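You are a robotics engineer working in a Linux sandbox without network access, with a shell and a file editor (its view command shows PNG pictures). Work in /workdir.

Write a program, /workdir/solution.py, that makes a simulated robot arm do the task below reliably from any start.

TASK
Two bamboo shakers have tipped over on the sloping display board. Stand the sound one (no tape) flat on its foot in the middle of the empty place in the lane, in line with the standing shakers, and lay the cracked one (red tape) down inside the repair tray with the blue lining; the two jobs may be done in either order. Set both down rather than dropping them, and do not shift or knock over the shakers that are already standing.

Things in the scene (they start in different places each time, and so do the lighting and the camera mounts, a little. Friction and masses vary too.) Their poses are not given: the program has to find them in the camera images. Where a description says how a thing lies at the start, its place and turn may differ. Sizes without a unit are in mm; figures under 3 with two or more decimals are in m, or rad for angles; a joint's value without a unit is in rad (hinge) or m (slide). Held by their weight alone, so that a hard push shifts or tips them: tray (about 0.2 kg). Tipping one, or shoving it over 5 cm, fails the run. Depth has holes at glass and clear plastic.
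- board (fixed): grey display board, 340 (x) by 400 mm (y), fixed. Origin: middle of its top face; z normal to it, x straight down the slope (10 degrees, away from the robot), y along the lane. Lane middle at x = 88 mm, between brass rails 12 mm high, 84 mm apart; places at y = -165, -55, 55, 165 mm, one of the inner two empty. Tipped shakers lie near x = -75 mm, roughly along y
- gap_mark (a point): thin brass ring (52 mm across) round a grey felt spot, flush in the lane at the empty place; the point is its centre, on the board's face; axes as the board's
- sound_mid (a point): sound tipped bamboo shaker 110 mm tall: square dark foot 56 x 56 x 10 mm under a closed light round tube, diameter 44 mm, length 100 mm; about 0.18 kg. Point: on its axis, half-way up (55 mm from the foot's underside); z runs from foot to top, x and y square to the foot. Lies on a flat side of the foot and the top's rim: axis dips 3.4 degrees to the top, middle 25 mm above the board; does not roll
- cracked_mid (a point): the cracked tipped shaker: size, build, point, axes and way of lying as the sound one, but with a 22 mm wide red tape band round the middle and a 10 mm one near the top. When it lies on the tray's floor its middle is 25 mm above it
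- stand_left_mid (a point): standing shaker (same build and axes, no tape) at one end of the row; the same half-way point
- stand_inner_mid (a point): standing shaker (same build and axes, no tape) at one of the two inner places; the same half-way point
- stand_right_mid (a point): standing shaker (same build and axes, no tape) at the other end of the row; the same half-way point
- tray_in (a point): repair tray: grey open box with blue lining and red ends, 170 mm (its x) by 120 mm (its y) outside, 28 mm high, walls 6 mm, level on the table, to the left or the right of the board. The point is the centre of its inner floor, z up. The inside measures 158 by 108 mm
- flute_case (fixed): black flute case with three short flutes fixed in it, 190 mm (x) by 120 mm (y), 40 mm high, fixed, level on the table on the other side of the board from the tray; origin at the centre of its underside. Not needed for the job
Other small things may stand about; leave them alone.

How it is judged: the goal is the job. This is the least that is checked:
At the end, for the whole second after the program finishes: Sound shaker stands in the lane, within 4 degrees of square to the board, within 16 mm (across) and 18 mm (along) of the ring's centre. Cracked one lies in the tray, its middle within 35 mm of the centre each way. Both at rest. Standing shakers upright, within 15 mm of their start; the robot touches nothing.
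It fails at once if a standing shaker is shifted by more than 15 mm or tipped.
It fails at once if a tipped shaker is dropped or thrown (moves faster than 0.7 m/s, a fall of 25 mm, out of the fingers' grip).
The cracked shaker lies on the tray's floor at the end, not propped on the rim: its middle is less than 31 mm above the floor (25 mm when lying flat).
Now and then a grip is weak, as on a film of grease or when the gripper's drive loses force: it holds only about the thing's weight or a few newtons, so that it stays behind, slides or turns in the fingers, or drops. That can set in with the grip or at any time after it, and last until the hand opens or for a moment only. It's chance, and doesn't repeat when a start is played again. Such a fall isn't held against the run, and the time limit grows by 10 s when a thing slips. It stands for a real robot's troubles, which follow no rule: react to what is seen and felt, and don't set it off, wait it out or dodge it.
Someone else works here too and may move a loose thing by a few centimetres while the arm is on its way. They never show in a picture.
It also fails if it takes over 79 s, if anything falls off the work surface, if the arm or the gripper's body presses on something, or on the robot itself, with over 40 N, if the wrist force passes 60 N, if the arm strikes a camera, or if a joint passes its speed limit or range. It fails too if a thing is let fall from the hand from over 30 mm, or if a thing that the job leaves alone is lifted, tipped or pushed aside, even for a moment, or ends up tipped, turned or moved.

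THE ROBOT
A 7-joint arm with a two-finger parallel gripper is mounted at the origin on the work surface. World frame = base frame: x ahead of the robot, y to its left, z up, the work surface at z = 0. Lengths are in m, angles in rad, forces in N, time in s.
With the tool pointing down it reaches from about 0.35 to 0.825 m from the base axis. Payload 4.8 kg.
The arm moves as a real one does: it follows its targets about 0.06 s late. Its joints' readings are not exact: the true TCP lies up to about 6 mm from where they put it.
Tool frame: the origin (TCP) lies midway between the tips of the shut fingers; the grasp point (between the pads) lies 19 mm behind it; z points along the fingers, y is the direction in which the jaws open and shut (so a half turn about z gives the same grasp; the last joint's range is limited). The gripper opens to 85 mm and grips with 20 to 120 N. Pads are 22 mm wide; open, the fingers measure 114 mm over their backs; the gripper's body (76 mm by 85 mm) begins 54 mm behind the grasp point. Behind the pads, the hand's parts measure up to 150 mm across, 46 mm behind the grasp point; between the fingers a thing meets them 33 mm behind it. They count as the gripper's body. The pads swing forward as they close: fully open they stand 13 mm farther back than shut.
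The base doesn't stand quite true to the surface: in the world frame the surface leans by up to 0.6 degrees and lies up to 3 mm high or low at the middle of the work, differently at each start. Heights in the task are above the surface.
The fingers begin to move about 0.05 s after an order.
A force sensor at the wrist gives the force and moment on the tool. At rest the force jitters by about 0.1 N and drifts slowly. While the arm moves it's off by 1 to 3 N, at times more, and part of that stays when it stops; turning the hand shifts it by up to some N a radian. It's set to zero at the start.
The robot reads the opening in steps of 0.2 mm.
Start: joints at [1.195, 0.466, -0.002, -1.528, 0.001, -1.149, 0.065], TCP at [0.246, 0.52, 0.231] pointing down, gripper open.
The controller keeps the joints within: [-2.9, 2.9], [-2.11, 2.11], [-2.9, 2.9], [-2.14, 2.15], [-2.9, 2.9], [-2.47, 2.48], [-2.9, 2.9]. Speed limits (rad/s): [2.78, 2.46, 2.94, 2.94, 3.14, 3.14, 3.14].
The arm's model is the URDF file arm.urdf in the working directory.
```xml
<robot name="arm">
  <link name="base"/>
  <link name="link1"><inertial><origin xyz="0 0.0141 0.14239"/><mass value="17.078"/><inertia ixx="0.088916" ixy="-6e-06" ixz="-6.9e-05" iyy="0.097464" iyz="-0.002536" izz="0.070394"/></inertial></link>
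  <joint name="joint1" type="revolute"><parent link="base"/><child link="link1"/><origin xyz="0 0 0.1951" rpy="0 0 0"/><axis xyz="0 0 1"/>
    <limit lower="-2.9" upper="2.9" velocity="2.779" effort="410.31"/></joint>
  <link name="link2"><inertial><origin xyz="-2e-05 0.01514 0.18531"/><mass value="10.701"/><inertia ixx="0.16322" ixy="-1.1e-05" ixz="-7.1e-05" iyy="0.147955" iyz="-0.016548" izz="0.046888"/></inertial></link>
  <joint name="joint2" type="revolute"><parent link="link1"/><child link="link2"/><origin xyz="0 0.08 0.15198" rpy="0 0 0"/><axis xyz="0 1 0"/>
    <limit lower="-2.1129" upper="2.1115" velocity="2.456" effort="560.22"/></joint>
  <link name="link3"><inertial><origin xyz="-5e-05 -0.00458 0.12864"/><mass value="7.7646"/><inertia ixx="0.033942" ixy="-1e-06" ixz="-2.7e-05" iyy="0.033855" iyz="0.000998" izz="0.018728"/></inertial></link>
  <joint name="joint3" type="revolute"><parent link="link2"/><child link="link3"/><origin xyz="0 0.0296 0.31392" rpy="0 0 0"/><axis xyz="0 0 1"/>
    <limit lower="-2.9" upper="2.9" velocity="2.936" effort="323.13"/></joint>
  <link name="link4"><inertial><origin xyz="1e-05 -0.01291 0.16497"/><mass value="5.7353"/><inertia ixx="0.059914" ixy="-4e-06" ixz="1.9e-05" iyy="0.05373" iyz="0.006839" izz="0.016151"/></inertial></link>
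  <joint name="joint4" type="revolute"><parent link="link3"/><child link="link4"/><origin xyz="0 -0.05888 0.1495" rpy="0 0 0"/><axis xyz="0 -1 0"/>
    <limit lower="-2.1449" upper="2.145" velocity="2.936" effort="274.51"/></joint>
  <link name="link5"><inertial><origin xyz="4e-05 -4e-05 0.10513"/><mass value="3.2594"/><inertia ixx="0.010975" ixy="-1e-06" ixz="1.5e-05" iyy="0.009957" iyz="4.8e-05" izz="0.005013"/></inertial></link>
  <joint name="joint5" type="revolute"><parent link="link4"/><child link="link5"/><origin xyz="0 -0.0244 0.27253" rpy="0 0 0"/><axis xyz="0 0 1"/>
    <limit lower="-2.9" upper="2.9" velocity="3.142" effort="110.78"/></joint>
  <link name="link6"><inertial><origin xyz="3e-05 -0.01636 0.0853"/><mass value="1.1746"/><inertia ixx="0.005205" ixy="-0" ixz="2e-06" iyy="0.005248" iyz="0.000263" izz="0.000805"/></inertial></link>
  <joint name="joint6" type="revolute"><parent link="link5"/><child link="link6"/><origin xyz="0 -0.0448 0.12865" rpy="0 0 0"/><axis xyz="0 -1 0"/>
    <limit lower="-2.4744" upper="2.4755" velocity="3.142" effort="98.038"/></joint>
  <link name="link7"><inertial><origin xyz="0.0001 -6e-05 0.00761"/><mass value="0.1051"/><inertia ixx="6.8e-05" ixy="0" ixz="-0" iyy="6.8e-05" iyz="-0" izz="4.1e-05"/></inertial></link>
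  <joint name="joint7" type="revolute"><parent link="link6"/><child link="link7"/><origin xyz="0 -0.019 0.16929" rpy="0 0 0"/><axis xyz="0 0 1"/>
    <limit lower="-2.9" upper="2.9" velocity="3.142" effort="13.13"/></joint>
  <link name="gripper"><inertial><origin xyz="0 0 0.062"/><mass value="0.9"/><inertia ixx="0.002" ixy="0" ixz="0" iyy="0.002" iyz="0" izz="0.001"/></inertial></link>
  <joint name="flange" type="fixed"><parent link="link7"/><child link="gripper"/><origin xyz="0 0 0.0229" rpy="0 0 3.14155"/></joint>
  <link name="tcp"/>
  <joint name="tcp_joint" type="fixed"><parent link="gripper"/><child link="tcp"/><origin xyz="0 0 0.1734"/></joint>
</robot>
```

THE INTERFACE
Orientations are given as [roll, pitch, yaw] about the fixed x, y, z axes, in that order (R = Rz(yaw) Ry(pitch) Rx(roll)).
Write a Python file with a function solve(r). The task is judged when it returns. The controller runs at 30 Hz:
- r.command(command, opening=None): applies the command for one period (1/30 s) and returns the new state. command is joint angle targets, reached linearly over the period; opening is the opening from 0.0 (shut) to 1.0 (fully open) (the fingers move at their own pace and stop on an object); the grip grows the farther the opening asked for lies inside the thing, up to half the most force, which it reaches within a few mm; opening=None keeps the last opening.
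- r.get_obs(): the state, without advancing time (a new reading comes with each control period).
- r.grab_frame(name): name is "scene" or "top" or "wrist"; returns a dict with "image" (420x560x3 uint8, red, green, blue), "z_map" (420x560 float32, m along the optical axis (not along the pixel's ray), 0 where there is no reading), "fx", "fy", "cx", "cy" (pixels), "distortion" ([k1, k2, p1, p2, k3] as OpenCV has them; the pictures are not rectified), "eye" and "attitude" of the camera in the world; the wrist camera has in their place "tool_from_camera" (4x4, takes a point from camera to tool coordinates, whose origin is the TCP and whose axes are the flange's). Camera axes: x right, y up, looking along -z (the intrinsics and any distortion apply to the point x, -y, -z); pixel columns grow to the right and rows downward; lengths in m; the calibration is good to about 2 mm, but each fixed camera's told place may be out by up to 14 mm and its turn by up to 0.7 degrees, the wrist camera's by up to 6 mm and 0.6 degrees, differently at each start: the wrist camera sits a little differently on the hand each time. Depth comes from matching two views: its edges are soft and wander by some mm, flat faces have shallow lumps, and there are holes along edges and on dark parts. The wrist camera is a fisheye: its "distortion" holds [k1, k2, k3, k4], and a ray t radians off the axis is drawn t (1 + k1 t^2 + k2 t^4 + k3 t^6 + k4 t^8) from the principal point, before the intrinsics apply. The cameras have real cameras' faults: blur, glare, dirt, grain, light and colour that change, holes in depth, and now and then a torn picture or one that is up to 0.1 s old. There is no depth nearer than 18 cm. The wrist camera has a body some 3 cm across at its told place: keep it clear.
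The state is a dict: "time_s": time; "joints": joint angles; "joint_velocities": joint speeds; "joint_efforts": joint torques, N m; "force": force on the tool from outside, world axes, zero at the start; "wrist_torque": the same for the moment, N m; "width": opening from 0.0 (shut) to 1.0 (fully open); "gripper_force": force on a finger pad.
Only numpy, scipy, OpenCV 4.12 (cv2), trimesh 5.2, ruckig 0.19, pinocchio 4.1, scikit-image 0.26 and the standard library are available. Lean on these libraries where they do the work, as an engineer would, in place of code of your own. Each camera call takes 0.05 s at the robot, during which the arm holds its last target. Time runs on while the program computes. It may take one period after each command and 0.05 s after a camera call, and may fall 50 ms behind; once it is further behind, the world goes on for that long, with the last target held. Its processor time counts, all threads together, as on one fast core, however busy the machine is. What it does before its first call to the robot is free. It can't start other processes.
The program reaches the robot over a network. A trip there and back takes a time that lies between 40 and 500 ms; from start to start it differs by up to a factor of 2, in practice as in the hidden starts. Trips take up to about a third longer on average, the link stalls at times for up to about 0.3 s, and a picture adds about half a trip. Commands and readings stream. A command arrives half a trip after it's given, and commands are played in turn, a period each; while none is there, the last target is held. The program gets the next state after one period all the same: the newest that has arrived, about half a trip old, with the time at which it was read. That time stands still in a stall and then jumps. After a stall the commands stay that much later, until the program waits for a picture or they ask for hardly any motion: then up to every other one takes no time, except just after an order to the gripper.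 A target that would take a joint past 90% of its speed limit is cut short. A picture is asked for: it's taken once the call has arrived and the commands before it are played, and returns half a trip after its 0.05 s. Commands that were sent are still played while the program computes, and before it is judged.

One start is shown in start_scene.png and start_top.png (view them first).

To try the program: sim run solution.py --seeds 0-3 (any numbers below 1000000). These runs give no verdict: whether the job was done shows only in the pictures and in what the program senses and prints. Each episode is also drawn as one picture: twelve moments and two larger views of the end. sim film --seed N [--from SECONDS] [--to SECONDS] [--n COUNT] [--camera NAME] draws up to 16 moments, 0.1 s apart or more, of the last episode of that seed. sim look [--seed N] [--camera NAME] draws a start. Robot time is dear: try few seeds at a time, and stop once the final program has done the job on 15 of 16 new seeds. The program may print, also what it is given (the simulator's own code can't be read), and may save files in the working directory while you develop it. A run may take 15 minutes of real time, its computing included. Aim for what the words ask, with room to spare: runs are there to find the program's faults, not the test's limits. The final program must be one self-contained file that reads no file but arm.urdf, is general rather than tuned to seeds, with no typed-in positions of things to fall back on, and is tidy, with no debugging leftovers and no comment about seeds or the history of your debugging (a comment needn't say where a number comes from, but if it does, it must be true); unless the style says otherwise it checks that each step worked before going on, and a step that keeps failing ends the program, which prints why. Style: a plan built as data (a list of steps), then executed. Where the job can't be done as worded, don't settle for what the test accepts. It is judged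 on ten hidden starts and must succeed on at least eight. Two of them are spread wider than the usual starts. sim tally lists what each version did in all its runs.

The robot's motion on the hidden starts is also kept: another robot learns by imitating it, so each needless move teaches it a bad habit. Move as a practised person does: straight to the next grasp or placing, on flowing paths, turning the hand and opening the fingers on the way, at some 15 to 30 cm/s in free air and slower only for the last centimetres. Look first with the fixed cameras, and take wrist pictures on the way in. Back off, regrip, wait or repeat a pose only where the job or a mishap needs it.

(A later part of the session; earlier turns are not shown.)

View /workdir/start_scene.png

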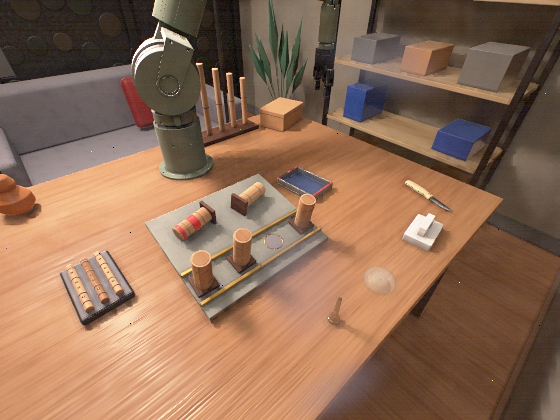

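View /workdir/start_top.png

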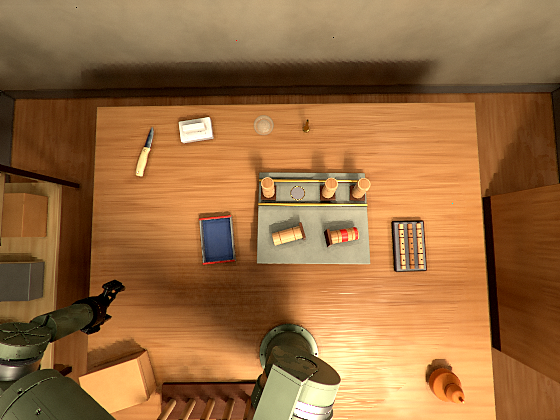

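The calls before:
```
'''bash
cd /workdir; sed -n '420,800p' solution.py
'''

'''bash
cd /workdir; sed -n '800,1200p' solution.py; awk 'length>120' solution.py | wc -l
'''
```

```text
        points = np.vstack([picture.points for picture in pictures])
        points = points[np.all(np.abs(points[:, :2]) < BOARD_HALF + 0.01, axis=1) & (points[:, 0] < LANE_X - RAIL_OFFSET)]
        points = points[(points[:, 2] > 0.02) & (points[:, 2] < 0.08)]
        parts = [points[part] for part in clusters(points, 0.004, 150)[:2]]
        if len(parts) == 1:
            low = parts[0][:, 1] < np.percentile(parts[0][:, 1], (2, 98)).mean()
            parts = [parts[0][low], parts[0][~low]]
        found = [self.fit_shaker(part, pictures) for part in parts]
        if len(found) < 2 or any(T is None for T in found):
            raise Mishap("the two tipped shakers are not both in the picture")
        found.sort(key=lambda T: sum(redness(picture, T) for picture in pictures))
        self.shakers = dict(zip(("sound", "cracked"), found))

    def find_shaker(self, name, pictures, hand, within):
        """Find a shaker anew, within a distance of its last place. `hand` is the hand's skin."""
        last = self.shakers[name][:3, 3]
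        points = np.vstack([picture.points for picture in pictures])
        height = inward(self.table, points)[:, 2]
        points = points[(np.linalg.norm((points - last)[:, :2], axis=1) < within) & (height > 0.015) & (height < 0.22)]
        points = points[self.clearance(points, without=[name]) > 0.011]
        points = points[np.isinf(cKDTree(hand).query(points, distance_upper_bound=0.018)[0])]
        for part in clusters(points, 0.005, 70)[:4]:
            found = self.fit_shaker(points[part], pictures, self.shakers[name])
            if found is not None:
                self.shakers[name] = found
                return
        raise Mishap(f"the {name} shaker is not in the picture")

    def fit_shaker(self, points, pictures, last=None):
        """The pose of the shaker that the points lie on, or None if they lie on something else.

        Each way of resting is tried, with a handicap for the less likely ones. A shaker that has been
        seen before may also be where it was, partly hidden, or be propped on something.
        """
        ground = self.support(np.median(points, axis=0))
        points = inward(ground, thinned(points, 350))
        centre = np.median(points[:, :2], axis=0)
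        axis = np.linalg.eigh(np.cov(points[:, :2].T))[1][:, 1]
        if np.percentile(points[:, 2], 90) > 0.092:
            starts = [(0, flat(*centre, 0) @ STANDING), (1, flat(*centre, 0) @ UPSIDE_DOWN)]
        else:
            starts = [(0, flat(*centre, np.arctan2(axis[1], axis[0]) + half) @ LYING) for half in (0, np.pi)]
        if last is not None and abs(outward(inverse(ground) @ last, SHAKER_SKIN)[:, 2].min()) < 0.002:
            starts.append((-0.15, inverse(ground) @ last))
        fits = []
        for handicap, start in starts:
            def resting(p):
                return flat(*(centre + p[:2]), p[2]) @ flat(*-centre, 0) @ start

            def leaning(p):
                return T @ pose(p[:3], (p[3], p[4], 0))

            fit = robust_fit(lambda p: np.r_[shaker_distance(inward(resting(p), points)), 0.1 * p[:2], 0.002 * p[2]], np.zeros(3))
            T = resting(fit.x)
            if last is not None and np.mean(np.abs(fit.fun) > 0.005) > 0.2:
                free = robust_fit(lambda p: shaker_distance(inward(leaning(p), points)), np.zeros(5))
                if free.cost < 0.6 * fit.cost and abs(free.x[4]) + abs(free.x[0]) / HALF_LENGTH > 0.1:
                    fit, T, handicap = free, leaning(free.x), max(handicap, 0) + 0.3
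            darkness = np.mean([foot_darkness(picture, ground @ T) for picture in pictures])
            fits.append((np.log(fit.cost) + handicap - darkness, fit, T))
        _, fit, T = min(fits, key=lambda entry: entry[0])
        if np.median(np.abs(fit.fun)) > 0.0045 or np.ptp(inward(T, points), axis=0).max() < 0.04:
            return None
        if abs(T[2, 2]) > 0.9:
            T = max((T @ pose(rotvec=a * Z) for a in np.radians(np.arange(0, 90, 6))),
                    key=lambda turned: sum(corner_darkness(picture, ground @ turned) for picture in pictures))
        return ground @ T


def facing(picture, T, heights, radius):
    """Colours of a shaker on the side that faces the camera, at the given places on its axis."""
    eye = inward(T, picture.pose[:3, 3])
    angles = np.arctan2(eye[1], eye[0]) + np.linspace(-0.6, 0.6, 5)
    points = np.array([(radius * np.cos(a), radius * np.sin(a), h) for h in heights for a in angles])
    return picture.colour_at(outward(T, points))


def redness(picture, T):
    """How much redder the shaker's middle is than the tube beside it."""
    band, tube = (facing(picture, T, heights, RADIUS) + 10 for heights in ((-0.005, 0, 0.005), (-0.03, -0.022, 0.022)))
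    return np.median(np.log(band[:, 0] / band[:, 1])) - np.median(np.log(tube[:, 0] / tube[:, 1]))


def foot_darkness(picture, T):
    """How much darker the shaker's foot end is than its top end."""
    foot, top = (facing(picture, T, sign * np.array([0.046, 0.050, 0.054]), RADIUS + 0.003)[:, 0] + 10 for sign in (-1, 1))
    return np.clip(np.log(np.percentile(top, 40) / np.percentile(foot, 40)), -0.6, 0.6)


def corner_darkness(picture, T):
    corners = [(a * r, b * r, FOOT_HEIGHT - HALF_LENGTH) for a in (-1, 1) for b in (-1, 1) for r in (0.022, 0.025)]
    return -np.log(picture.colour_at(outward(T, np.array(corners))) + 10).mean()


def fit_held(points, picture, tool, expected):
    """The held shaker's pose in the tool frame. Between the pads it can only slide and pivot."""
    points = inward(tool, points)
    x, y, z = points.T
    on_fingers = (np.abs(y) > 0.012) & (np.abs(x) < 0.02) & (z < 0.008)
    points = thinned(points[(np.abs(y) < 0.04) & (z > -0.045) & (np.hypot(x, z + 0.015) < 0.12) & ~on_fingers], 300)
    if len(points) < 40:
        raise Mishap("the held shaker is not in the picture")

    def refine(start):
        def moved(p):
            return shifted(pose(rotvec=p[3] * Y) @ shifted(start, -start[:3, 3]), start[:3, 3] + p[:3])
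        fit = robust_fit(lambda p: np.r_[shaker_distance(inward(moved(p), points)), 0.2 * p[:3]], np.zeros(4))
        return np.log(fit.cost) - foot_darkness(picture, tool @ moved(fit.x)), np.median(np.abs(fit.fun)), moved(fit.x)

    fits = [refine(expected)]
    if fits[0][1] > 0.002 or np.linalg.norm(turn(expected, fits[0][2])) > 0.1:
        centre = np.median(points, axis=0) * (1, 0, 1)
        ax, az = np.linalg.eigh(np.cov(points[:, ::2].T))[1][:, 1]
        pivot = np.arctan2(ax, az) - np.arctan2(expected[0, 2], expected[2, 2])
        fits += [refine(pose(centre, (pivot + half) * Y) @ shifted(expected, -expected[:3, 3])) for half in (0, np.pi)]
    _, misfit, held = min(fits, key=lambda entry: entry[0])
    if misfit > 0.005:
        raise Mishap("the held shaker does not match the picture")
    return held


# ---------------------------------------------------------------------------------- the arm

class Kinematics:
    def __init__(self):
        self.model = pin.buildModelFromUrdf("arm.urdf")
        self.data, self.tcp = self.model.createData(), self.model.getFrameId("tcp")
        self.limit = np.minimum(self.model.upperPositionLimit, -self.model.lowerPositionLimit) - 0.04

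    def forward(self, q):
        pin.framesForwardKinematics(self.model, self.data, q)
        return self.data.oMf[self.tcp].homogeneous

    def reach(self, goal, q):
        """Joints near q for a tool pose, or None. The spare joint eases off the limits."""
        weights = np.array([1000, 1000, 1000, 300, 300, 300])
        for count in range(12):
            now = self.forward(q)
            error = weights * np.r_[goal[:3, 3] - now[:3, 3], turn(now, goal)]
            if count and np.abs(error).max() < 0.2:
                return q if np.all(np.abs(q) < self.limit) else None
            jacobian = weights[:, None] * pin.computeFrameJacobian(self.model, self.data, q, self.tcp, pin.LOCAL_WORLD_ALIGNED)
            beyond = q - np.clip(q, 0.12 - self.limit, self.limit - 0.12)
            stiffness = 60.0 * (beyond != 0)
            pull = stiffness * beyond
            stiffness[2] += 0.5
            pull[2] += 0.5 * q[2]
            step = np.linalg.solve(jacobian.T @ jacobian + np.diag(stiffness + 2.0),
                                   jacobian.T @ error - (pull if count < 3 else 0))
            q = q + step * min(1, 0.3 / np.abs(step).max())
        return None

    def line(self, q, goal, stride=0.02):
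        """Joints along the straight way from q to a tool pose, or None."""
        start = self.forward(q)
        count = int(max(np.linalg.norm((goal - start)[:3, 3]), 0.2 * np.linalg.norm(turn(start, goal))) / stride) + 1
        path = []
        for k in range(1, count + 1):
            q = self.reach(between(start, goal, k / count), q)
            if q is None:
                return None
            path.append(q)
        return path

    def trajectory(self, q, legs):
        """Joint targets, one a period, through legs of (tool pose, speed) with the corners rounded."""
        knots, times = [q], [0.0]
        for goal, speed in legs:
            start, path = self.forward(knots[-1]), self.line(knots[-1], goal)
            if path is None:
                return None
            duration = max(np.linalg.norm((goal - start)[:3, 3]) / speed, np.linalg.norm(turn(start, goal)) / TURN_RATE)
            for q in path:
                times.append(times[-1] + max(duration / len(path), np.abs(q - knots[-1]).max() / JOINT_RATE, 1e-4))
                knots.append(q)
        ticks = np.arange(1 - BLEND_PERIODS, np.ceil(times[-1] / PERIOD) + BLEND_PERIODS) * PERIOD
        window = hann(BLEND_PERIODS + 2)[1:-1]
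        return np.stack([np.convolve(np.interp(ticks, times, joint), window / window.sum(), "valid")
                         for joint in np.array(knots).T], 1)[1:]


def hand_skin(opening):
    """Points on the hand, its camera and the wrist, in the tool frame."""
    half, tip = opening / 2, -0.013 * (opening / FULL_OPENING) ** 2.5
    finger = np.vstack([box_skin((-0.011, half, tip - 0.018), (0.011, half + 0.009, tip)),
                        box_skin((-0.012, half, -0.055), (0.012, half + 0.0145, tip - 0.018), 0.02),
                        box_skin((-0.018, 0.01, -0.10), (0.018, 0.055 + half / 2.1, -0.06), 0.022)])
    return np.vstack([finger, finger * (1, -1, 1),
                      box_skin((-0.038, -0.0425, -0.17), (0.038, 0.0425, -0.073), 0.022),
                      box_skin((0.061, -0.009, -0.161), (0.097, 0.027, -0.125), 0.018),
                      tube_skin(0.055, np.linspace(-0.19, -0.34, 6))])


class Robot:
    """The streaming link to the arm, the gripper and the cameras."""

    def __init__(self, link):
        self.kinematics = Kinematics()
        self.link = link
        self.state = link.get_obs()
        self.q = np.array(self.state["joints"])
        self.opening = FULL_OPENING

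    @property
    def width(self):
        return self.state["width"] * FULL_OPENING

    def tick(self, q=None):
        self.q = self.q if q is None else q
        self.state = self.link.command(self.q, self.opening / FULL_OPENING)

    def wait(self, done, seconds):
        """Hold still until done() or until the robot's own clock has run that long."""
        end = self.state["time_s"] + seconds
        while not done() and self.state["time_s"] < end:
            self.tick()
        return done()

    def follow(self, trajectory, watch=None):
        """Play a trajectory. If watch raises a Mishap, brake along the path and pass it on."""
        for k, q in enumerate(trajectory):
            self.tick(q)
            try:
                if watch:
                    watch()
            except Mishap:
                for place in k + np.cumsum(np.linspace(0.85, 0, 7)):
                    self.tick(np.array([np.interp(place, range(len(trajectory)), joint) for joint in trajectory.T]))
                raise

    def feel(self, trajectory, threshold):
        """Play a trajectory until the hand meets something; return the target it had reached, or None.

        threshold(sent, reached) is the rise in upward force that counts as meeting something.
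        The targets never run far ahead of the last reading, so that a late reading does no harm.
        """
        places = np.array([self.kinematics.forward(q)[:3, 3] for q in trajectory])
        forces, sent, last = [], 0, len(trajectory) - 1
        for _ in range(last + 60):
            at = self.kinematics.forward(np.array(self.state["joints"]))[:3, 3]
            reached = np.linalg.norm(places[:sent + 1] - at, axis=1).argmin()
            forces.append(self.state["force"][2])
            rise, limit = np.array(forces[-2:]) - np.median(forces[-16:-4] or forces), threshold(sent, reached)
            if rise.min() > limit or rise[-1] > limit + 3:
                return reached
            if sent == last and np.linalg.norm(places[last] - at) < 0.008:
                break
            if sent < last and sent - reached < 16:
                sent += 1
            self.tick(trajectory[sent])
        return None

    def frame(self, name):
        frame = self.link.grab_frame(name)
        self.state = self.link.get_obs()
        return frame


# ---------------------------------------------------------------------------------- the job

GOALS = {"cracked": "tray", "sound": "lane"}
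Grasp = namedtuple("Grasp", "key cost tool opening")
Step = namedtuple("Step", "action shaker")

# Grasps as (lean over the top in degrees, place on the axis, cost), best group first. A square grasp
# carries a shaker lying down; a leaning one keeps the hand off the board whether it lies or stands.
PLAIN_GRASPS = ((0, -0.003, 0), (52, 0.031, 0.5))
OTHER_GRASPS = ((48, 0.031, 1), (56, 0.031, 1), (0, 0.022, 1), (0, -0.022, 1), (25, 0.005, 1.5), (-25, 0, 1.5))
GRASP_GROUPS = (dict(shapes=PLAIN_GRASPS, rolls=(0,), openings=(FULL_OPENING,)),
                dict(shapes=PLAIN_GRASPS + OTHER_GRASPS, rolls=(0,), openings=(FULL_OPENING, RELEASE)),
                dict(shapes=PLAIN_GRASPS + OTHER_GRASPS, rolls=(-15, 15), openings=(RELEASE,)))


def grasps(shapes, rolls, openings):
    """Each grasp holds the tool's pose in the shaker's frame."""
    for key in itertools.product(shapes, rolls, openings, range(4), (1, -1)):
        (degrees, height, cost), roll, opening, side, camera = key
        along = -np.cos(np.radians(degrees)) * X - np.sin(np.radians(degrees)) * Z
        depth = 0.009 if roll else 0.011 if degrees > 45 else 0.013
        tool = QUARTER_TURNS[side] @ flat(0, 0, np.radians(roll)) @ pose_from_axes(height * Z + depth * along, along, camera * Z)
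        camera_near_row = degrees > 45 and camera < 0
        yield Grasp(key, cost + 2 * camera_near_row + 1.5 * (opening < FULL_OPENING), tool, opening)


class Job:
    """The state of the work, and the steps that a plan is made of. Poses are in the board's frame."""

    def __init__(self, link):
        self.grasp_groups = [list(grasps(**group)) for group in GRASP_GROUPS]
        self.skins = {opening: hand_skin(opening) for opening in (FULL_OPENING, RELEASE, 2 * RADIUS)}
        self.robot = Robot(link)
        self.kinematics = self.robot.kinematics
        self.scene = self.mount = self.grasp = self.goal = self.target = self.ready = None
        self.held = self.in_hand = None
        self.lost, self.bad_grasps, self.order = set(), set(), list(GOALS)

    # ------------------------------------------------------------------ looking

    def tool(self, q=None):
        return inverse(self.scene.board) @ self.kinematics.forward(self.robot.q if q is None else q)

    def hand(self):
        return outward(self.tool(), self.skins[min(self.skins, key=lambda opening: abs(opening - self.robot.width))])

    def fixed_picture(self, name):
        frame = self.robot.frame(name)
        camera = pose(frame["eye"], Rotation.from_euler("xyz", frame["attitude"]).as_rotvec())
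        picture = Picture(name, frame, camera)
        return picture.into(self.scene.views[name]) if self.scene else picture

    def wrist_picture(self, register=True):
        """A wrist picture, which also brings the board's pose up to date if it shows enough of it."""
        frame = self.robot.frame("wrist")
        picture = Picture("wrist", frame, self.kinematics.forward(np.array(self.robot.state["joints"])) @ self.mount)
        if register:
            with suppress(Mishap):
                self.scene.board = register_board(picture, self.scene.board, self.scene.standing)
        return picture.into(self.scene.board)

    @staticmethod
    def twice(look):
        """Look again if a picture was bad."""
        try:
            return look()
        except Mishap:
            return look()

    def in_place(self, name):
        """Whether the shaker, as last seen or set down, is well within its goal."""
        if name == self.held or name in self.lost:
            return False
        if GOALS[name] == "lane":
            T = inverse(flat(*self.scene.gap, 0) @ STANDING) @ self.scene.shakers[name]
            return T[2, 2] > np.cos(0.07) and np.all(np.abs(T[:3, 3]) < (0.011, 0.012, 0.005))
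        T = inverse(self.scene.tray) @ self.scene.shakers[name]
        return abs(T[2, 2]) < 0.2 and np.all(np.abs(T[:3, 3]) < 0.03)

    # ------------------------------------------------------------------ planning

    def up(self, T):
        return self.scene.support(T[:3, 3])[:3, 2]

    def rests(self, name, goal):
        """The poses in which a shaker may be set down: at its goal, or on the board for a fresh grip."""
        if goal == "lane":
            return [flat(*self.scene.gap, 0) @ STANDING]
        if goal == "tray":
            return [self.scene.tray @ flat(0, 0, yaw) @ LYING for yaw in (0, np.pi)]
        spots = [flat(TIPPED_X, y, side * yaw) @ LYING for y in (-0.1, 0, 0.1) for side in (1, -1) for yaw in (1.25, 1.9)]
        return [spot for spot in spots
                if self.scene.clearance(outward(spot, SHAKER_SKIN) + 0.03 * Z, [name]).min() > 0.02
                and self.way_to_goal(name, spot, GOALS[name], self.grasp_groups[0])]

    def room(self, name, tool, opening):
        return self.scene.clearance(outward(tool, self.skins[opening]), without=[name]).min()

    def chain(self, q, tools):
        """The joints after the tool poses, or None if the arm is at full stretch or near the side camera."""
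        for tool in tools:
            path = self.kinematics.line(q, self.scene.board @ tool, stride=0.08)
            if path is None or path[-1][3] > -0.5 or np.linalg.norm(outward(tool, -0.365 * Z) - self.scene.side_eye) < 0.25:
                return None
            q = path[-1]
        return q

    def hover(self, pick):
        """The pose on the way in from which the wrist camera has depth on the whole shaker."""
        up = self.up(pick)
        lean = np.cross(up, pick[:3, 2])
        hover = pose(rotvec=0.45 * lean) @ pick
        hover[:3, 3] = pick[:3, 3] + (0.075 + 0.04 * np.linalg.norm(lean)) * up - 0.02 * hover[:3, 2]
        return hover

    def way_down(self, name, q, goal, target, tool_in_shaker):
        """The pose on the way to a target in which the hold is checked, or None if the target won't do.

        It lies short of the lane, where a shaker that has slipped cannot touch the row, and short of
        the tray, so that the wrist camera sees the tray past the shaker.
        """
        place, up = target @ tool_in_shaker, self.up(target)
        if place[:3, 2] @ up > -0.4 or self.room(name, place, RELEASE) < 0.003:
```

```text
        if place[:3, 2] @ up > -0.4 or self.room(name, place, RELEASE) < 0.003:
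            return None
        short = -0.05 * np.sign(target[1, 3]) * Y
        offsets = {"lane": [0.032 * Z - 0.085 * X, 0.04 * Z],
                   "tray": [0.085 * up + short, 0.11 * up + short, 0.09 * up],
                   "board": [0.05 * Z]}
        for offset in offsets[goal]:
            ready = shifted(place, offset)
            if (self.scene.clearance(outward(target, SHAKER_SKIN) + offset, [name]).min() > 0.015
                    and self.room(name, ready, 2 * RADIUS) > 0.012
                    and self.chain(q, [ready, place, shifted(place, 0.05 * up)]) is not None):
                return ready
        return None

    def way_to_goal(self, name, shaker, goal, group, rests=None):
        """The grasp, the target and the pose before it that take the least turning, or None."""
        now, up = self.tool(), self.up(shaker)
        targets = [rest @ roll for rest in (self.rests(name, goal) if rests is None else rests) for roll in QUARTER_TURNS]
        efforts = [0.3 * np.linalg.norm(turn(shaker, T)) + np.linalg.norm((T - shaker)[:3, 3]) for T in targets]
        options = []
        for grasp in group:
            pick = shaker @ grasp.tool
            if pick[:3, 2] @ up < -0.4 and (name, grasp.key) not in self.bad_grasps:
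                cost = grasp.cost + 0.3 * np.linalg.norm(turn(now, pick))
                for target, effort in zip(targets, efforts):
                    place = target @ grasp.tool
                    if place[2, 2] < -0.3:
                        camera_outward = place[0, 0] * (goal == "tray")
                        options.append((cost + effort - 0.2 * camera_outward, grasp, target))
        lifted = {}
        for _, grasp, target in sorted(options, key=lambda option: option[0]):
            if grasp.key not in lifted:
                pick = shaker @ grasp.tool
                way = [self.hover(pick), pick, shifted(pick, 0.06 * up)]
                free = all(self.room(name, T, grasp.opening) > 0.003 for T in (pick, way[0], shifted(pick, 0.03 * up)))
                lifted[grasp.key] = self.chain(self.robot.q, way) if free else None
            if lifted[grasp.key] is not None:
                ready = self.way_down(name, lifted[grasp.key], goal, target, grasp.tool)
                if ready is not None:
                    return grasp, target, ready
        return None

    def choose_grasp(self, name, first=()):
        """Choose a grasp that leads to the shaker's goal, or else to a better pose on the board."""
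        for goal in (GOALS[name], "board"):
            rests = self.rests(name, goal)
            for group in (first, *self.grasp_groups):
                way = self.way_to_goal(name, self.scene.shakers[name], goal, group, rests)
                if way:
                    self.goal, (self.grasp, self.target, self.ready) = goal, way
                    return
        self.order.sort(key=lambda other: other == name)
        raise Mishap(f"the hand cannot get at the {name} shaker")

    def choose_target(self, name):
        """Choose the pose to set the held shaker down in, for the way it sits in the hand."""
        hanging = self.tool() @ self.in_hand
        for goal in dict.fromkeys((self.goal, "board")):
            targets = [rest @ roll for rest in self.rests(name, goal) for roll in QUARTER_TURNS]
            for target in sorted(targets, key=lambda T: np.linalg.norm(turn(hanging, T)) + np.linalg.norm((T - hanging)[:3, 3])):
                ready = self.way_down(name, self.robot.q, goal, target, inverse(self.in_hand))
                if ready is not None:
                    self.goal, self.target, self.ready = goal, target, ready
                    return
        raise Mishap(f"the {name} shaker cannot be set down the way it is held")

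    def route(self, goal, lift=0.0, final=()):
        """A trajectory that lifts, goes to the goal clear of everything, and ends with the final legs."""
        start, skin = self.tool(), self.skins[2 * RADIUS if self.held else self.robot.opening]
        bodies = [skin] + ([outward(self.in_hand, SHAKER_SKIN)] if self.held else [])

        def clear(body, tools):
            """Whether the body keeps its distance, which may be small only straight above either end."""
            room = self.scene.clearance(np.vstack([outward(T, body) for T in tools]), [self.held])
            room = np.maximum(room.reshape(len(tools), -1).min(1), 0)
            needed = 0.012
            for end in (0, -1):
                aside = np.linalg.norm(np.cross((tools - tools[end])[:, :3, 3], self.up(tools[end])), axis=1)
                aside += [0.05 * np.linalg.norm(turn(T, tools[end])) for T in tools]
                needed = np.minimum(needed, 0.6 * room[end] - 0.002 + 0.2 * aside)
            return np.all(room >= needed)

        for first, last in ((0, 0), (0.03, 0), (0, 0.03), (0.04, 0.04), (0.08, 0), (0.08, 0.08), (0.14, 0.13)):
            legs = [(shifted(start, (lift + first) * self.up(start)), FAST)] if lift + first else []
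            legs += [(shifted(goal, last * self.up(goal)), FAST)] if last else []
            legs += [(goal, FAST), *final]
            trajectory = self.kinematics.trajectory(self.robot.q, [(self.scene.board @ T, speed) for T, speed in legs])
            if trajectory is not None:
                tools = np.array([self.tool(q) for q in thinned(trajectory, len(trajectory) // 3)])
                if all(clear(body, tools) for body in bodies):
                    return trajectory
        raise NoWay("there is no clear way for the arm")

    # ------------------------------------------------------------------ moving

    def travel(self, goal, lift=0.0, opening=None):
        """Go to a pose, minding the held shaker, or setting the opening once the hand is on its way."""
        start = self.kinematics.forward(self.robot.q)[:3, 3]

        def watch():
            way = np.linalg.norm(self.kinematics.forward(self.robot.q)[:3, 3] - start)
            if self.held:
                self.check_grip()
                if way > 0.0003:
                    self.robot.opening = SQUEEZE
            elif opening and way > lift:
                self.robot.opening = opening

        self.robot.follow(self.route(goal, lift), watch)

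    def check_grip(self):
        if self.robot.width < SQUEEZE + 0.002:
            name, self.held = self.held, None
            self.scene.shakers[name] = self.tool() @ self.in_hand
            self.lost.add(name)
            self.robot.opening = RELEASE
            raise Mishap(f"the {name} shaker slipped out of the fingers")

    def let_go(self, opening):
        self.robot.opening = opening
        if not self.robot.wait(lambda: self.robot.width > 2 * RADIUS + 0.006, 2.0):
            raise Mishap("the fingers do not open")

    def lift_needed(self):
        """How far the hand should go straight up before it goes anywhere else."""
        points = np.vstack([self.hand(), outward(self.tool() @ self.in_hand, SHAKER_SKIN)]) if self.held else self.hand()
        return 0.055 if self.scene.clearance(points, [self.held]).min() < 0.018 else 0.0

    # ------------------------------------------------------------------ steps

    def survey(self, _):
        top, side = self.fixed_picture("top"), self.fixed_picture("scene")
        self.mount = wrist_mount(self.robot.frame("wrist"))
        self.scene = Scene(top, side)

    def search(self, name):
        """Find a shaker that has fallen or is not where it was, moving the arm only if it hides it."""
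        last = outward(self.scene.board, self.scene.shakers[name][:3, 3])
        bearing, distance = np.arctan2(last[1], last[0]), np.clip(np.hypot(*last[:2]), 0.47, 0.65)
        overhead, aside = (pose(rotvec=b * Z) @ pose_from_axes((distance, 0, 0.26), -Z, X)
                           for b in (bearing, bearing + (0.9 if bearing < 0.4 else -0.9)))
        for view in (None, overhead, aside):
            if view is not None:
                self.travel(inverse(self.scene.board) @ view, self.lift_needed(), FULL_OPENING)
            pictures = [self.fixed_picture("scene"), self.wrist_picture() if view is overhead else self.fixed_picture("top")]
            with suppress(Mishap):
                self.scene.find_shaker(name, pictures, self.hand(), within=0.6)
                self.lost.discard(name)
                if GOALS[name] == "tray" and not self.in_place(name):
                    self.scene.tray = self.scene.fit_tray(pictures[1], self.scene.tray)
            if name not in self.lost:
                return
        raise Mishap(f"the {name} shaker is nowhere to be seen")

    def approach(self, name):
        self.choose_grasp(name)
        try:
            self.travel(self.hover(self.scene.shakers[name] @ self.grasp.tool), self.lift_needed(), self.grasp.opening)
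        except NoWay:
            self.bad_grasps.add((name, self.grasp.key))
            raise

    def aim(self, name):
        """Look at the shaker from close by, as it may have been moved, and fit the grasp to it."""
        old = self.scene.shakers[name]
        self.lost.add(name)
        try:
            self.scene.find_shaker(name, [self.wrist_picture()], self.hand(), within=0.13)
        except Mishap:
            self.scene.find_shaker(name, [self.wrist_picture(), self.fixed_picture("scene")], self.hand(), within=0.13)
        self.lost.discard(name)
        self.choose_grasp(name, first=[self.grasp] if np.linalg.norm(turn(old, self.scene.shakers[name])) < 0.7 else [])

    def grip(self, name):
        robot, pick = self.robot, self.scene.shakers[name] @ self.grasp.tool
        robot.opening = self.grasp.opening
        above = shifted(pick, 0.04 * self.up(pick) - 0.01 * pick[:3, 2])
        try:
            trajectory = self.route(above, final=[(pick, NEAR)])
        except NoWay:
            self.bad_grasps.add((name, self.grasp.key))
            raise
        met = robot.feel(trajectory, lambda sent, reached: BUMP_FORCE)
        if met is not None:
            robot.follow(np.linspace(robot.q, trajectory[met], 4))
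            raise Mishap("the hand met something on the way down")
        robot.opening = TAKE
        widths = []

        def shut():
            widths.append((robot.state["time_s"], robot.width))
            earlier = [width for time, width in widths if time < widths[-1][0] - 0.08]
            return bool(earlier) and earlier[-1] - robot.width < 0.0005 and robot.width < self.grasp.opening - 0.004

        robot.wait(shut, 2.0)
        width, force = robot.width, robot.state["gripper_force"]
        if width > 2 * RADIUS + 0.004 or force < 3:
            self.let_go(self.grasp.opening)
            raise Mishap(f"no hold on the tube: the fingers closed to {1000 * width:.0f} mm with {force:.0f} N")
        self.held, self.in_hand = name, inverse(self.grasp.tool)

    def carry(self, name):
        try:
            self.travel(self.ready, self.lift_needed())
        except NoWay:
            if np.linalg.norm((self.tool() @ self.in_hand - self.scene.shakers[name])[:3, 3]) < 0.002:
                self.bad_grasps.add((name, self.grasp.key))
                self.let_go(self.grasp.opening)
                self.held = None
            raise

    def check_hold(self, name):
        """See where the tray is now and how the shaker sits in the hand, and set the target by that."""
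        def look_at_tray():
            self.scene.tray = self.scene.fit_tray(self.wrist_picture(register=False), self.scene.tray)

        def look_at_hand():
            picture = self.fixed_picture("scene")
            points = picture.points[np.linalg.norm(picture.points - self.tool()[:3, 3], axis=1) < 0.15]
            return fit_held(points[self.scene.clearance(points, [name]) > 0.01], picture, self.tool(), self.in_hand)

        if self.goal == "tray":
            self.twice(look_at_tray)
        try:
            seen = self.twice(look_at_hand)
        except Mishap as mishap:
            print(f"         {mishap}: going by the fingers' readings")
            seen = self.in_hand
        self.check_grip()
        pivot = turn(self.in_hand, seen)[1]
        if abs(pivot) > 0.06:
            self.in_hand = pose(PAD, pivot * Y) @ shifted(self.in_hand, -PAD)
        slide = (seen - self.in_hand)[:3, 3] * (1, 0, 1)
        slid = np.linalg.norm(slide) > 0.016
        self.in_hand = shifted(self.in_hand, slide * (1 if slid else 0.5 if self.goal == "lane" else 0))
        if slid or abs(pivot) > 0.12:
            print(f"         it has turned {np.degrees(pivot):.0f} degrees and slid "
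                  f"{1000 * np.linalg.norm(slide):.0f} mm in the fingers: allowing for that")
        self.choose_target(name)

    def set_down(self, name):
        """Lower the shaker with a light grip until it is felt to touch, and let go."""
        robot, up = self.robot, self.up(self.target)
        place = self.target @ inverse(self.in_hand)
        spare = next((depth for depth in (0.012, 0.009, 0.006)
                      if self.room(name, shifted(place, -depth * up), 2 * RADIUS) > 0.004), 0.002)
        trajectory = self.route(shifted(place, 0.03 * up),
                                final=[(shifted(place, 0.005 * up), 0.06), (shifted(place, -spare * up), CREEP)])
        heights = [(self.tool(q) - place)[:3, 3] @ up for q in trajectory]
        light = min(EASE, robot.width + 0.002)

        def threshold(sent, reached):
            self.check_grip()
            if heights[sent] < 0.017:
                robot.opening = light
            return TOUCH_FORCE if heights[reached] < 0.008 else BUMP_FORCE

        met = robot.feel(trajectory, threshold)
        height = heights[-1 if met is None else met]
        if height > 0.011:
            robot.follow(np.linspace(robot.q, trajectory[max(met - 2, 0)], 4))
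            raise Mishap(f"the {name} shaker met something {1000 * height:.0f} mm above its place")
        self.let_go(RELEASE)
        self.held, self.scene.shakers[name] = None, self.target
        if self.goal == "board":
            raise Mishap(f"the {name} shaker had to be laid down for a fresh grip")

    def withdraw(self, _):
        if self.lift_needed():
            now = self.tool()
            higher = shifted(now, 0.09 * self.up(now))
            self.travel(higher if self.chain(self.robot.q, [higher]) is not None else between(now, higher, 0.55))

    def report(self):
        across, along = 1000 * (self.scene.shakers["sound"][:2, 3] - self.scene.gap)
        x, y, z = 1000 * inward(self.scene.tray, self.scene.shakers["cracked"][:3, 3])
        print(f"         sound shaker: {across:.0f} mm across and {along:.0f} mm along from the ring's centre")
        print(f"         cracked shaker: {x:.0f} and {y:.0f} mm from the tray's centre, {z:.0f} mm above its floor")

    def inspect(self, _):
        pictures = [self.fixed_picture("scene"), self.fixed_picture("top")]
        for name in GOALS:
            self.lost.add(name)
            self.scene.find_shaker(name, pictures, self.hand(), within=0.1)
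            self.lost.discard(name)
        self.report()
        astray = [name for name in GOALS if not self.in_place(name)]
        if astray:
            self.lost.update(astray)
            raise Mishap(f"not in place: {', '.join(astray)}")


def make_plan(job):
    """The steps that can be planned from what is known of the work so far."""
    if job.scene is None:
        return [Step(Job.survey, None)]
    if job.lost:
        return [Step(Job.search, name) for name in job.lost]
    plan = []
    for name in sorted(job.order, key=lambda name: name != job.held):
        if not job.in_place(name):
            if name != job.held:
                plan += [Step(Job.approach, name), Step(Job.aim, name), Step(Job.grip, name)]
            plan += [Step(Job.carry, name), Step(Job.check_hold, name), Step(Job.set_down, name)]
    return plan + [Step(Job.withdraw, None), Step(Job.inspect, None)]


def solve(r):
    job, failures = Job(r), Counter()
    while True:
        try:
            for step in make_plan(job):
                print(f"{job.robot.state['time_s']:5.1f} s  {step.action.__name__} {step.shaker or ''}")
                step.action(job, step.shaker)
        except Mishap as mishap:
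            failures[step] += 1
            print(f"         {step.action.__name__} failed: {mishap}")
            if failures[step] >= MAX_TRIES:
                print(f"stopping: {step.action.__name__} has failed {MAX_TRIES} times")
                return
        else:
            if step.action is Job.inspect:
                print("done: the sound shaker stands in the lane and the cracked one lies in the tray")
                return
12
```

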